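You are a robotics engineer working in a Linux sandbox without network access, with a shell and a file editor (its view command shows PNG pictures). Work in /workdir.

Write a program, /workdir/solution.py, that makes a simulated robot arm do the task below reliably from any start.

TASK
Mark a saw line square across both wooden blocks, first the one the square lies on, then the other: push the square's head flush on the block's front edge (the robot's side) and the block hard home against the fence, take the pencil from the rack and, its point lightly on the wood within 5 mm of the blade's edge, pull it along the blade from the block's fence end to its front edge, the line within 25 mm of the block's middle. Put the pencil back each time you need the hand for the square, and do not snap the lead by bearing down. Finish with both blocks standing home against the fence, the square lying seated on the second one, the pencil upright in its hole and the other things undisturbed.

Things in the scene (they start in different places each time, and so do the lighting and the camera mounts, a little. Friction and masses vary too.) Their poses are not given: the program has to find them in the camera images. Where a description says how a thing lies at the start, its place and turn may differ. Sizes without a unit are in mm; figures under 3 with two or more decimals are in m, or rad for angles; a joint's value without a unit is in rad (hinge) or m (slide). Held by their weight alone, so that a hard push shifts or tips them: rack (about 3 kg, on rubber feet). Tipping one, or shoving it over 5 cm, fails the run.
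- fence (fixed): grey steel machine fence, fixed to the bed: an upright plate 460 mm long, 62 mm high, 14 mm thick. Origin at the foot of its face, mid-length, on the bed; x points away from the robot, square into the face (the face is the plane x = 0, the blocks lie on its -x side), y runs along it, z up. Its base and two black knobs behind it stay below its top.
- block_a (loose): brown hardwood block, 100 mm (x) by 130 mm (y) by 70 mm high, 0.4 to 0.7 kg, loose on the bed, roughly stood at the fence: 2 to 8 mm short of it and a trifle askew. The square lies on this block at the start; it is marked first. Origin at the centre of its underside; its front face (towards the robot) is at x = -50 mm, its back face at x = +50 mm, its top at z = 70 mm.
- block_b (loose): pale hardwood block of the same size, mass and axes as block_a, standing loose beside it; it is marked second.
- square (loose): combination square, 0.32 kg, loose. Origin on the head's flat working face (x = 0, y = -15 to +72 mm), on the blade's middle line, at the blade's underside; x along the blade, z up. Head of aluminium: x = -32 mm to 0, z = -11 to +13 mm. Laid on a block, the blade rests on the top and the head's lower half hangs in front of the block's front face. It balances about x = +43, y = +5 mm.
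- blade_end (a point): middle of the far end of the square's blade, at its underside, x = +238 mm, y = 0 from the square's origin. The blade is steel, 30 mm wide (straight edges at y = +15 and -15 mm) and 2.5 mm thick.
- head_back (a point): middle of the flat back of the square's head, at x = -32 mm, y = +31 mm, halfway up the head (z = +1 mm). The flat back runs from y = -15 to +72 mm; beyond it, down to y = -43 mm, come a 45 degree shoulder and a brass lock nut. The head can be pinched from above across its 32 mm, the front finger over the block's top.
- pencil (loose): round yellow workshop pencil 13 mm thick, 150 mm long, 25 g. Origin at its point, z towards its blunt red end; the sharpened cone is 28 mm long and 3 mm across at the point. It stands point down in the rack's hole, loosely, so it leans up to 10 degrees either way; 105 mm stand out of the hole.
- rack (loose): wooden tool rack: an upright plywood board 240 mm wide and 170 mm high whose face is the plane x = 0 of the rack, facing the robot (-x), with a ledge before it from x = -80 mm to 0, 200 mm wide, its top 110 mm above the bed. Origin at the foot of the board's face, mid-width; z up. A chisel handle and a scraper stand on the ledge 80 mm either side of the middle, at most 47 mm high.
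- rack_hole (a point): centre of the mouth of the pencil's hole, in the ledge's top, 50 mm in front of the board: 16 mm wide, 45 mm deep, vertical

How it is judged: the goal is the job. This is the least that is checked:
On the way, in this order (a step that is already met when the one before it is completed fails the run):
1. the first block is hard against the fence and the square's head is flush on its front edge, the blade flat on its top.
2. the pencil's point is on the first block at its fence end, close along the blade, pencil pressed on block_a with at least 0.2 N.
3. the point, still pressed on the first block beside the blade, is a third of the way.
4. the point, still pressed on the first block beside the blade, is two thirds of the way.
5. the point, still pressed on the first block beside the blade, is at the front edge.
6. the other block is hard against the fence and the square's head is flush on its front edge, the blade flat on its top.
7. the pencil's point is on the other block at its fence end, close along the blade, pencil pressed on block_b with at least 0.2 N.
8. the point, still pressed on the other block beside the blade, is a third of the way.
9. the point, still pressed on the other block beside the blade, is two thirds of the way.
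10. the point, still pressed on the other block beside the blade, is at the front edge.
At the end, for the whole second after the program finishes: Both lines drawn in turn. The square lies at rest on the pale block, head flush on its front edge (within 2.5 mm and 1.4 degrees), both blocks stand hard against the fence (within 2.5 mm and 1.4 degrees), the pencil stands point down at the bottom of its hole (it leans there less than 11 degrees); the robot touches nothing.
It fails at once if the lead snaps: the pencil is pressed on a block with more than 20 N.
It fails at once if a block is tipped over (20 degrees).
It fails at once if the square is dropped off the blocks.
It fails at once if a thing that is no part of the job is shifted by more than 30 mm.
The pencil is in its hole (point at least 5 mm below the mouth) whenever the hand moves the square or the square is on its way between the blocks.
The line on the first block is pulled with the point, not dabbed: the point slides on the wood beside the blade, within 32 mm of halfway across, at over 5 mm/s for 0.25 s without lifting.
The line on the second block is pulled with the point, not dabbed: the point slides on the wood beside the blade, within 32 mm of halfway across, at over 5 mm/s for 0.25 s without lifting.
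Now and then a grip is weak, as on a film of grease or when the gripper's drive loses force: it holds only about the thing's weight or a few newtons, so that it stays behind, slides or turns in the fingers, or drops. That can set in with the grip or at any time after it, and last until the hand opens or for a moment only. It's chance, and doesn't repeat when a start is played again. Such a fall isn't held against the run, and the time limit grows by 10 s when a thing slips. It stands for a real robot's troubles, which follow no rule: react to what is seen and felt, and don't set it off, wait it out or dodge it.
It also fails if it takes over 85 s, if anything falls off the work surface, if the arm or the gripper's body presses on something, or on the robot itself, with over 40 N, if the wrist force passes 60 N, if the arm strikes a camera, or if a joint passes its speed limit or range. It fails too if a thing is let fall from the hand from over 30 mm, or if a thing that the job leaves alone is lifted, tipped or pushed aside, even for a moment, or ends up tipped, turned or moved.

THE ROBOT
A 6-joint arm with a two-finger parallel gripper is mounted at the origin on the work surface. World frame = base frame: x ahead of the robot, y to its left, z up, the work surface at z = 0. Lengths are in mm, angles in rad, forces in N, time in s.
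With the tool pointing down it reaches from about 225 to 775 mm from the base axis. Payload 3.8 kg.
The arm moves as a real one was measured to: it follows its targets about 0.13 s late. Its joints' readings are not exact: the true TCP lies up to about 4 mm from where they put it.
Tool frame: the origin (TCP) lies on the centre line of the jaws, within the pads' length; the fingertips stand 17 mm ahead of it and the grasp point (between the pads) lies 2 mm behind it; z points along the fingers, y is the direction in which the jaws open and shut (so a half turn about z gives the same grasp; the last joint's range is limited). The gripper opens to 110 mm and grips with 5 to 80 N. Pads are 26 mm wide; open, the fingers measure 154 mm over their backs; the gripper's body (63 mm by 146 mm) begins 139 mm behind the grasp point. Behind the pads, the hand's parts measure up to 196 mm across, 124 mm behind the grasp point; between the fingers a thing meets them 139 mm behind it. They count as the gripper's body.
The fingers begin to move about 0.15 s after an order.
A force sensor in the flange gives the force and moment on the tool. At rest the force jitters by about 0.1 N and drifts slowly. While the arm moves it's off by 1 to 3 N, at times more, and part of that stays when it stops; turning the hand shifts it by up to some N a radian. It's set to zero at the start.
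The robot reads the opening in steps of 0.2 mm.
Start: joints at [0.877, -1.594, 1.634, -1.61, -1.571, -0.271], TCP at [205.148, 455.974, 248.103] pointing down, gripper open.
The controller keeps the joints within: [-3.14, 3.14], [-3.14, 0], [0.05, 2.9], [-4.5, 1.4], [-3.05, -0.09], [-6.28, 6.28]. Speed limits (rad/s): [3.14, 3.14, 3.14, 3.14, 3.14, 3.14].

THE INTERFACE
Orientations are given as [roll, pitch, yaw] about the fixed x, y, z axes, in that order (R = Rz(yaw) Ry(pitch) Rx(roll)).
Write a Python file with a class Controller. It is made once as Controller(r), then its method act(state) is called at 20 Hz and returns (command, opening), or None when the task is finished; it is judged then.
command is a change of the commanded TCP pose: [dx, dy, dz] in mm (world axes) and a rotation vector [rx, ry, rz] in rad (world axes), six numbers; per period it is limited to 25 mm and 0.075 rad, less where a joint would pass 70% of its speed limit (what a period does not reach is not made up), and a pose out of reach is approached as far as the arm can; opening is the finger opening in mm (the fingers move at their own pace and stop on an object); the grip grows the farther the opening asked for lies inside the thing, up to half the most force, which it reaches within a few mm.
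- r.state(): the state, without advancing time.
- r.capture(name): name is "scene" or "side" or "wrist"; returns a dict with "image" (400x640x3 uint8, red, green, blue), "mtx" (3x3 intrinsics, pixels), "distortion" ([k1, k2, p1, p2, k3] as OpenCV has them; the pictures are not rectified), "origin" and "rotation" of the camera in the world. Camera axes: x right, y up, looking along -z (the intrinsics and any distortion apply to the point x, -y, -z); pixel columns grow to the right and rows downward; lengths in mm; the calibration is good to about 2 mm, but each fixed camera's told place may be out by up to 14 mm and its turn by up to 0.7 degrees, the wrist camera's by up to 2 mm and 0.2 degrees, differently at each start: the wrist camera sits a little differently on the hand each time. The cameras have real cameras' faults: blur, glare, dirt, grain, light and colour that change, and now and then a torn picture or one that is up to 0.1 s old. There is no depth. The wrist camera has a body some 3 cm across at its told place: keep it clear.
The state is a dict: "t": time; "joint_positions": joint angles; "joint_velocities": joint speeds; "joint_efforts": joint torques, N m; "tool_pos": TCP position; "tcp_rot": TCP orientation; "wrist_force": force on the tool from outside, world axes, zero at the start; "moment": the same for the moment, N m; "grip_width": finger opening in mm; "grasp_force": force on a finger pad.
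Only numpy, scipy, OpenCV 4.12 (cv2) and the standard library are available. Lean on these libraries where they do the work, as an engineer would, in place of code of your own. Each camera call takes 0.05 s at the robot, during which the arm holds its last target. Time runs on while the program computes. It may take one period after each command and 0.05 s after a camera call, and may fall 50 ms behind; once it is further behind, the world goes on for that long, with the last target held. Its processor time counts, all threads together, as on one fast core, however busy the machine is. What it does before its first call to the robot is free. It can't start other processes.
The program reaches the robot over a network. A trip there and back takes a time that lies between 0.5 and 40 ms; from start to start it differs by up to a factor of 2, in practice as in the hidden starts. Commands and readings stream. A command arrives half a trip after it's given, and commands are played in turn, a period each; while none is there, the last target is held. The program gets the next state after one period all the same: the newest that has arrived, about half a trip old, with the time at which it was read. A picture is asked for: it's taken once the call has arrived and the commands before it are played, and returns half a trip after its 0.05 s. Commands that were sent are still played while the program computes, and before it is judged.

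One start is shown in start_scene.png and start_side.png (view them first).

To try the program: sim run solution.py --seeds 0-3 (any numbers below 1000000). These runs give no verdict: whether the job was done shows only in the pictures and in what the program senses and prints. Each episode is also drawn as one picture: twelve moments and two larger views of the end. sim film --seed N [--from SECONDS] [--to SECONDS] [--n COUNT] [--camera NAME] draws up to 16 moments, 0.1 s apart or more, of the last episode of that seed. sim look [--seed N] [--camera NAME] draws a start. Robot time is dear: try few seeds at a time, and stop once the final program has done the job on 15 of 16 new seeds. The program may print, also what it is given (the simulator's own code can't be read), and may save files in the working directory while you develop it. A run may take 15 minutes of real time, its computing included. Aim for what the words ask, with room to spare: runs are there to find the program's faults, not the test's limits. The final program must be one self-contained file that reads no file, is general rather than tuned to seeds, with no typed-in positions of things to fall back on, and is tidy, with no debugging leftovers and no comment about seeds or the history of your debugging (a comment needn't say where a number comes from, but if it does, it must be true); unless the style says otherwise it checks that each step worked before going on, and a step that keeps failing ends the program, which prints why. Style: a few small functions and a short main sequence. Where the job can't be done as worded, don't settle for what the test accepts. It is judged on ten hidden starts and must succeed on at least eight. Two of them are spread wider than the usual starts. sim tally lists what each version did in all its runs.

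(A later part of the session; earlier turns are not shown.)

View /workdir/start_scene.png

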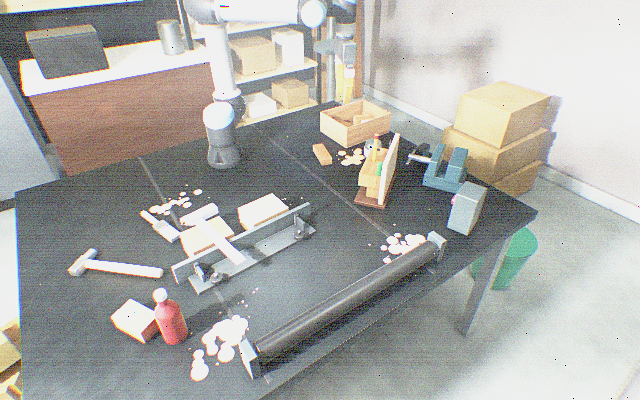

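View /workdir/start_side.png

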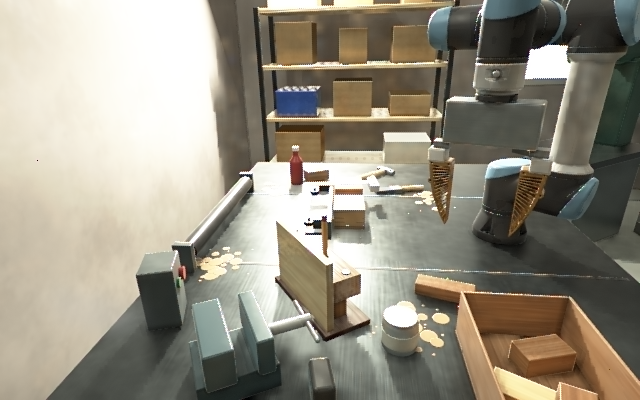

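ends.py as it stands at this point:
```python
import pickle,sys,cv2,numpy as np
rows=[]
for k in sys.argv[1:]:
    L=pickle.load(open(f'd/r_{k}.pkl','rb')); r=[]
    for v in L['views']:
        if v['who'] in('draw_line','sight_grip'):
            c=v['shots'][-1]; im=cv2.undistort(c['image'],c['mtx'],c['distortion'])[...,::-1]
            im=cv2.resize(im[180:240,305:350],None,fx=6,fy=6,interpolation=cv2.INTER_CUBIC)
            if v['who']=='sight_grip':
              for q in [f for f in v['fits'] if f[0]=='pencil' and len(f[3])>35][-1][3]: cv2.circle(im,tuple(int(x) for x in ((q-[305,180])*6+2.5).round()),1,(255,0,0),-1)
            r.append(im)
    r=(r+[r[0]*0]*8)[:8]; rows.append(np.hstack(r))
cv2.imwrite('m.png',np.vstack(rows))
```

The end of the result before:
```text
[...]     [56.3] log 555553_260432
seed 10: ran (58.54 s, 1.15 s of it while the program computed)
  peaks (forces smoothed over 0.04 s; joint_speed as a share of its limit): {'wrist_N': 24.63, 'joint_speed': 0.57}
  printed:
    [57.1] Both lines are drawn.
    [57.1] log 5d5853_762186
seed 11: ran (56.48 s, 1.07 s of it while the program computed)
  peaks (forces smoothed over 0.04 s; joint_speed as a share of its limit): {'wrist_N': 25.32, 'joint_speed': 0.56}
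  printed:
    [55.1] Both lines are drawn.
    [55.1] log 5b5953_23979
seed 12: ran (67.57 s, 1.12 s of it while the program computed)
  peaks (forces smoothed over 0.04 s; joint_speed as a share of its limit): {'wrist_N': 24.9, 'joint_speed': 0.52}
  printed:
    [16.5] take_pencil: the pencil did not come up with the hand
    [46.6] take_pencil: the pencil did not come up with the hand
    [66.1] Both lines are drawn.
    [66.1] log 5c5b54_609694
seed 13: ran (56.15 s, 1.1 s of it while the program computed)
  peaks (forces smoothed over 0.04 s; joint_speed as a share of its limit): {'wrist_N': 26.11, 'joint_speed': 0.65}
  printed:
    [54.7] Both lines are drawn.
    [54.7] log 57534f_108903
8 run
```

```bash
cd /workdir; python3 rep.py 5c5b54_609694 fits; python3 rep.py 5c5b54_609694 ticks 14.3 16.4 2;  python3 rep.py 5c5b54_609694 ticks 44.5 46.2 2; python3 ends.py 787670_293178 5e676e_777992 68665f_959378 555553_260432 5d5853_762186; cp m.png m2.png; python3 rep.py 5c5b54_609694 pics 4 5 6 7 13 14 15 16 17
cat > stat.py <<'E'
import pickle,sys,numpy as np
for k in sys.argv[1:]:
    L=pickle.load(open(f'd/r_{k}.pkl','rb')); T=L['ticks']; out=[]
    i=0
    while i<len(T):
        if 'stroke' in T[i][0]:
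            j=i
            while j<len(T) and 'stroke' in T[j][0]: j+=1
            S=T[i:j]; f0=np.mean([s['wrist_force'] for _,_,s in S[2:8]],0); m0=S[2][2]['moment']
            fz=np.array([s['wrist_force'][2]-f0[2] for _,_,s in S]); d=np.array([-(s['moment']-m0)[1]/.37 for st,_,s in S if st[-1]=='stroke'])
            z=[p[2] for st,p,s in S if st[-1]=='stroke']
            if len(d)>10: out.append('touch %.1f peak %.1f fz %.1f drag %.1f..%.1f dz %.2f'%(S[0][1][2]-z[0],fz.max(),fz[-30:-5].mean(),d[5:].min(),d.max(),z[-1]-z[0]))
            i=j
        i+=1
    r=[s['wrist_force'] for st,_,s in T if 'return_pencil' in st and 'feel' in st]
    sc={}
    for v in L['views']:
        for n,s,p,_,g in v['fits']:
            if v['who']!='survey_blocks': sc[v['who'][-6:]+n]=min(sc.get(v['who'][-6:]+n,1),s)
    print(k,' | '.join(out),'ins',np.ptp(r[:25],axis=0).round(1)); print('     ',' '.join('%s %.2f'%x for x in sc.items()))
E
mv stat.py stt.py; python3 stt.py 787670_293178 5e676e_777992 68665f_959378 555553_260432 5d5853_762186 5b5953_23979 5c5b54_609694 57534f_108903
```

View /workdir/m.png

View /workdir/m2.png

```text
0 1.4 survey_rack rack 0.72 534.3 392.9 0.744 0.000
1 3.2 survey_blocks block 0.85 527.9 -232.1 0.018 0.000 | block 0.15 537.4 -367.1 0.105 0.000 | block 0.68 524.8 -32.7 0.006 0.000 | fence 0.61 581.4 -136.8 0.020 0.000 | square 0.22 478.5 -280.0 -0.023 0.000 | square 0.78 454.7 -30.4 -0.013 0.000
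2 5.3 sight_square square 0.83 452.4 -29.2 -0.019 0.000 | fence 0.31 580.5 -138.3 0.022 0.000
3 11.7 sight_square square 0.83 477.8 -29.3 0.018 -1.6 | block 0.64 527.3 -34.8 -0.000 -1.6 | fence 0.34 581.0 -135.7 0.020 -1.6
4 13.5 sight_pencil rack 0.58 533.9 394.2 0.743 -1.6 | pencil 0.54 498.0 362.4 100.4 -0.006 -0.027
5 15.4 take_pencil 
6 17.2 sight_pencil rack 0.60 534.0 393.5 0.750 -1.6 | pencil 0.54 497.6 357.4 100.4 0.033 -0.057
7 19.2 take_pencil 
8 21.1 sight_grip pencil 0.36 1.8 100.9 -0.011 | square 0.55 479.8 -29.1 0.014 -1.6
9 22.5 draw_line square 0.39 480.8 -30.4 0.028 -1.6
10 27.4 draw_line square 0.55 478.7 -28.7 0.015 -1.6
11 29.2 sight_grip pencil 0.40 1.1 101.8 -0.016
12 34.1 sight_square square 0.83 477.6 -29.4 0.016 -1.6
13 41.4 sight_square square 0.80 483.1 -228.7 0.023 -2.5 | block 0.66 532.8 -231.9 0.028 -2.5 | fence 0.20 582.3 -140.8 0.028 -2.5
14 43.6 sight_pencil rack 0.57 534.0 393.6 0.751 -2.5 | pencil 0.52 499.4 359.4 99.5 0.032 0.028
15 45.6 take_pencil 
16 47.3 sight_pencil rack 0.57 534.0 393.6 0.751 -2.5 | pencil 0.52 499.2 358.8 99.5 0.028 0.039
17 49.2 take_pencil 
18 51.7 sight_grip pencil 0.37 1.5 98.5 0.005 | square 0.52 484.7 -227.6 0.012 -2.5
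19 53.1 draw_line square 0.39 485.7 -228.9 0.032 -2.5
20 57.6 draw_line square 0.52 483.8 -227.7 0.021 -2.5
21 60.0 sight_grip pencil 0.39 1.3 99.0 -0.005
22 63.8 sight_pencil rack 0.57 534.0 393.5 0.751 -2.5 | pencil 0.55 499.4 359.1 99.5 0.041 -0.005
23 66.1 sight_square square 0.79 483.1 -228.6 0.023 -2.5 | fence 0.20 582.1 -140.8 0.027 -2.5
14.34 ['grip', 'wait'] [497.63 360.67 163.41] [-0.2  -0.14  1.56] [-0.47  0.58 -0.23] [-0.12 -0.01 -0.  ] 43.9 0.0
14.44 ['grip', 'wait'] [497.63 360.67 163.41] [-0.06 -0.05  0.26] [-0.41  0.41  0.31] [-0.11 -0.01 -0.02] 30.1 0.0
14.54 ['grip', 'wait'] [497.63 360.67 163.41] [-0.01 -0.01  0.05] [-0.55  0.28  0.56] [-0.1  -0.03 -0.02] 19.4 0.0
14.64 ['grip', 'wait'] [497.63 360.67 163.41] [ 0.3  -0.35  0.04] [ 4.14 -3.89 -1.18] [-1.57 -1.46 -0.04] 10.3 40.0
14.74 ['shift', 'move'] [497.6  360.56 167.41] [ 0.41 -0.33 -3.99] [ 2.14 -1.65 -0.31] [-1.08 -0.98 -0.02] 10.3 40.0
14.84 ['shift', 'move'] [497.55 360.35 175.4 ] [  0.27  -0.08 -11.75] [ 0.62 -0.25 -1.49] [-0.57 -0.46 -0.01] 10.5 12.2
14.94 ['shift', 'move'] [497.5  360.13 183.4 ] [  0.07   0.22 -15.27] [-0.07 -0.2  -0.96] [-0.17 -0.1  -0.01] 12.5 1.2
15.04 ['look', 'wait'] [497.5  360.13 183.4 ] [ 0.09  0.14 -7.88] [-0.44  0.17 -0.45] [-0.16 -0.08 -0.01] 12.5 1.0
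15.14 ['look', 'wait'] [497.5  360.13 183.4 ] [ 0.22  0.09 -1.84] [-0.69  0.88  0.16] [-0.14 -0.06 -0.01] 12.5 1.0
15.49 ['shift', 'move'] [497.5  360.13 183.4 ] [ 0.03 -0.03 -0.  ] [-0.49  0.39 -0.52] [-0.15 -0.07 -0.01] 12.5 1.0
15.59 ['shift', 'move'] [497.5  360.13 183.4 ] [ 0.03 -0.04  0.  ] [-0.58  0.57 -0.64] [-0.16 -0.07 -0.01] 12.5 1.0
15.69 ['grip', 'wait'] [497.5  360.13 183.4 ] [ 0.03 -0.04 -0.  ] [-0.66  0.56 -0.51] [-0.15 -0.07 -0.02] 12.5 1.0
15.79 ['grip', 'wait'] [497.5  360.13 183.4 ] [ 0.03 -0.05 -0.01] [-0.49  0.64 -0.51] [-0.15 -0.08 -0.02] 12.5 1.0
15.89 ['grip', 'wait'] [497.5  360.13 183.4 ] [ 0.03 -0.04 -0.01] [-0.82  0.67 -0.55] [-0.08 -0.   -0.02] 14.0 0.0
15.99 ['grip', 'wait'] [497.5  360.13 183.4 ] [ 0.01 -0.01  0.  ] [-1.    0.58 -0.57] [-0.07 -0.01 -0.02] 38.0 0.0
16.09 ['take_pencil', 'move'] [497.5  360.13 187.6 ] [ 0.  -0.  -4.2] [-0.87  0.87 -0.52] [-0.09 -0.01 -0.02] 43.3 0.0
16.19 ['take_pencil', 'move'] [497.5  360.13 208.6 ] [ -0.09  -0.04 -24.94] [-0.58  0.58 -1.27] [-0.09 -0.01 -0.01] 43.9 0.0
16.29 ['take_pencil', 'move'] [497.5  360.13 240.04] [ -0.32  -0.15 -49.43] [-0.57  0.45 -2.66] [-0.1   0.03  0.  ] 43.9 0.0
16.39 ['take_pencil', 'move'] [497.5  360.13 258.88] [ -0.07  -0.05 -47.6 ] [-0.06  1.31 -1.71] [-0.1  -0.01 -0.02] 43.9 0.0
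44.53 ['grip', 'wait'] [501.46 361.11 162.47] [-0.06 -0.03  0.41] [-0.57  0.79  0.49] [ 0.02 -0.11  0.  ] 42.4 0.0
44.63 ['grip', 'wait'] [501.46 361.11 162.47] [-0.01 -0.02  0.08] [-0.51  1.04  0.69] [ 0.01 -0.11  0.  ] 22.1 0.0
44.73 ['grip', 'wait'] [501.46 361.11 162.47] [-0.   -0.01  0.01] [-0.55  1.06  0.53] [ 0.01 -0.11  0.  ] 16.9 0.0
44.83 ['grip', 'wait'] [501.46 361.11 162.47] [ 0.01 -0.02 -0.  ] [-0.16  0.8   0.61] [-0.03 -0.14  0.  ] 8.8 40.0
44.93 ['shift', 'move'] [501.72 361.33 170.46] [-0.23 -0.25 -7.98] [-0.21  0.94  0.67] [-0.04 -0.16  0.  ] 8.8 40.0
45.03 ['shift', 'move'] [501.97 361.55 178.45] [ -0.63  -0.45 -14.14] [-0.46  1.06 -1.13] [ 0.01 -0.09  0.01] 12.2 1.9
45.13 ['look', 'wait'] [502.1  361.66 182.45] [ -0.45  -0.32 -11.7 ] [-0.31  0.8  -0.6 ] [ 0.07 -0.08 -0.  ] 12.3 1.4
45.23 ['look', 'wait'] [502.1  361.66 182.45] [-0.07 -0.09 -4.23] [-0.3   0.44  1.05] [ 0.06 -0.09 -0.01] 12.3 1.4
45.33 ['shift', 'move'] [502.1  361.66 182.45] [ 0.1   0.03 -0.77] [-1.24  0.62  0.1 ] [ 0.05 -0.11 -0.01] 12.3 1.4
45.68 ['shift', 'move'] [502.1  361.66 182.45] [-0.   -0.   -0.02] [-0.86  0.56 -0.3 ] [ 0.06 -0.11 -0.02] 12.3 1.4
45.78 ['shift', 'move'] [502.1  361.66 182.45] [ 0.   -0.01 -0.02] [-0.89  0.55 -0.21] [ 0.06 -0.11 -0.02] 12.3 1.4
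45.88 ['grip', 'wait'] [502.1  361.66 182.45] [-0.   -0.   -0.02] [-0.87  0.68 -0.36] [ 0.05 -0.12 -0.01] 12.3 1.4
45.98 ['grip', 'wait'] [502.1  361.66 182.45] [-0.01  0.   -0.02] [-0.87  0.55 -0.29] [ 0.06 -0.12 -0.03] 12.3 1.4
46.08 ['grip', 'wait'] [502.1  361.66 182.45] [ 0.   -0.01 -0.  ] [-0.86  0.35 -0.15] [ 0.06 -0.12 -0.01] 26.5 0.0
46.18 ['grip', 'wait'] [502.1  361.66 182.45] [0.   0.   0.01] [-0.56  0.46 -0.15] [ 0.06 -0.11 -0.02] 41.9 0.0
787670_293178 touch 10.3 peak 6.5 fz 1.3 drag 1.8..2.4 dz -0.01 | touch 10.0 peak 4.7 fz 1.6 drag 1.1..2.4 dz -0.21 ins [1.3 1.  0.9]
      y_rackrack 0.56 squaresquare 0.73 squarefence 0.16 squareblock 0.61 pencilrack 0.50 pencilpencil 0.62 t_grippencil 0.61 t_gripsquare 0.49 w_linesquare 0.41
5e676e_777992 touch 3.7 peak 4.7 fz 1.8 drag 1.3..2.4 dz -0.18 | touch 8.1 peak 4.1 fz 1.8 drag 1.1..2.4 dz -0.27 ins [0.6 1.3 0.9]
      y_rackrack 0.69 squaresquare 0.74 squarefence 0.19 squareblock 0.56 pencilrack 0.53 pencilpencil 0.53 t_grippencil 0.55 t_gripsquare 0.47 w_linesquare 0.40
68665f_959378 touch 9.2 peak 5.6 fz 1.9 drag 1.5..2.4 dz -0.10 | touch 8.0 peak 4.6 fz 1.5 drag 1.1..2.4 dz -0.26 ins [1.5 1.2 1.4]
      y_rackrack 0.79 squaresquare 0.77 squarefence 0.19 squareblock 0.64 pencilrack 0.53 pencilpencil 0.59 t_grippencil 0.60 t_gripsquare 0.50 w_linesquare 0.40
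555553_260432 touch 6.4 peak 5.8 fz 1.8 drag 1.5..2.4 dz -0.12 | touch 7.6 peak 6.0 fz 1.8 drag 1.4..2.4 dz -0.13 ins [1.1 1.  1. ]
      y_rackrack 0.67 squaresquare 0.80 squarefence 0.19 squareblock 0.65 pencilrack 0.55 pencilpencil 0.53 t_grippencil 0.49 t_gripsquare 0.54 w_linesquare 0.39
5d5853_762186 touch 9.6 peak 4.9 fz 1.9 drag 1.1..2.4 dz -0.24 | touch 10.4 peak 5.0 fz 1.8 drag 1.2..2.4 dz -0.24 ins [0.7 1.1 1.2]
      y_rackrack 0.67 squaresquare 0.79 squarefence 0.21 squareblock 0.56 pencilrack 0.55 pencilpencil 0.59 t_grippencil 0.57 t_gripsquare 0.50 w_linesquare 0.41
5b5953_23979 touch 9.6 peak 5.6 fz 1.9 drag 1.4..2.4 dz -0.14 | touch 5.7 peak 5.6 fz 1.8 drag 1.2..2.4 dz -0.17 ins [0.9 1.1 1. ]
      y_rackrack 0.61 squaresquare 0.77 squareblock 0.62 squarefence 0.19 pencilrack 0.56 pencilpencil 0.58 t_grippencil 0.50 t_gripsquare 0.51 w_linesquare 0.39
5c5b54_609694 touch 9.5 peak 4.9 fz 1.7 drag 1.2..2.4 dz -0.18 | touch 7.2 peak 4.4 fz 1.6 drag 1.1..2.4 dz -0.26 ins [0.8 1.2 0.8]
      y_rackrack 0.72 squaresquare 0.79 squarefence 0.20 squareblock 0.64 pencilrack 0.57 pencilpencil 0.52 t_grippencil 0.36 t_gripsquare 0.52 w_linesquare 0.39
57534f_108903 touch 8.8 peak 5.7 fz 1.8 drag 1.5..2.4 dz -0.12 | touch 5.7 peak 4.4 fz 1.9 drag 1.0..2.4 dz -0.28 ins [1.1 1.1 1.2]
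      y_rackrack 0.63 squaresquare 0.77 squarefence 0.21 squareblock 0.66 pencilrack 0.56 pencilpencil 0.61 t_grippencil 0.43 t_gripsquare 0.53 w_linesquare 0.40
Traceback (most recent call last):
  File "/workdir/ends.py", line 10, in <module>
    for q in [f for f in v['fits'] if f[0]=='pencil' and len(f[3])>35][-1][3]: cv2.circle(im,tuple(int(x) for x in ((q-[305,180])*6+2.5).round()),1,(255,0,0),-1)
             ~~~~~~~~~~~~~~~~~~~~~~~~~~~~~~~~~~~~~~~~~~~~~~~~~~~~~~~~~^^^^
IndexError: list index out of range
```

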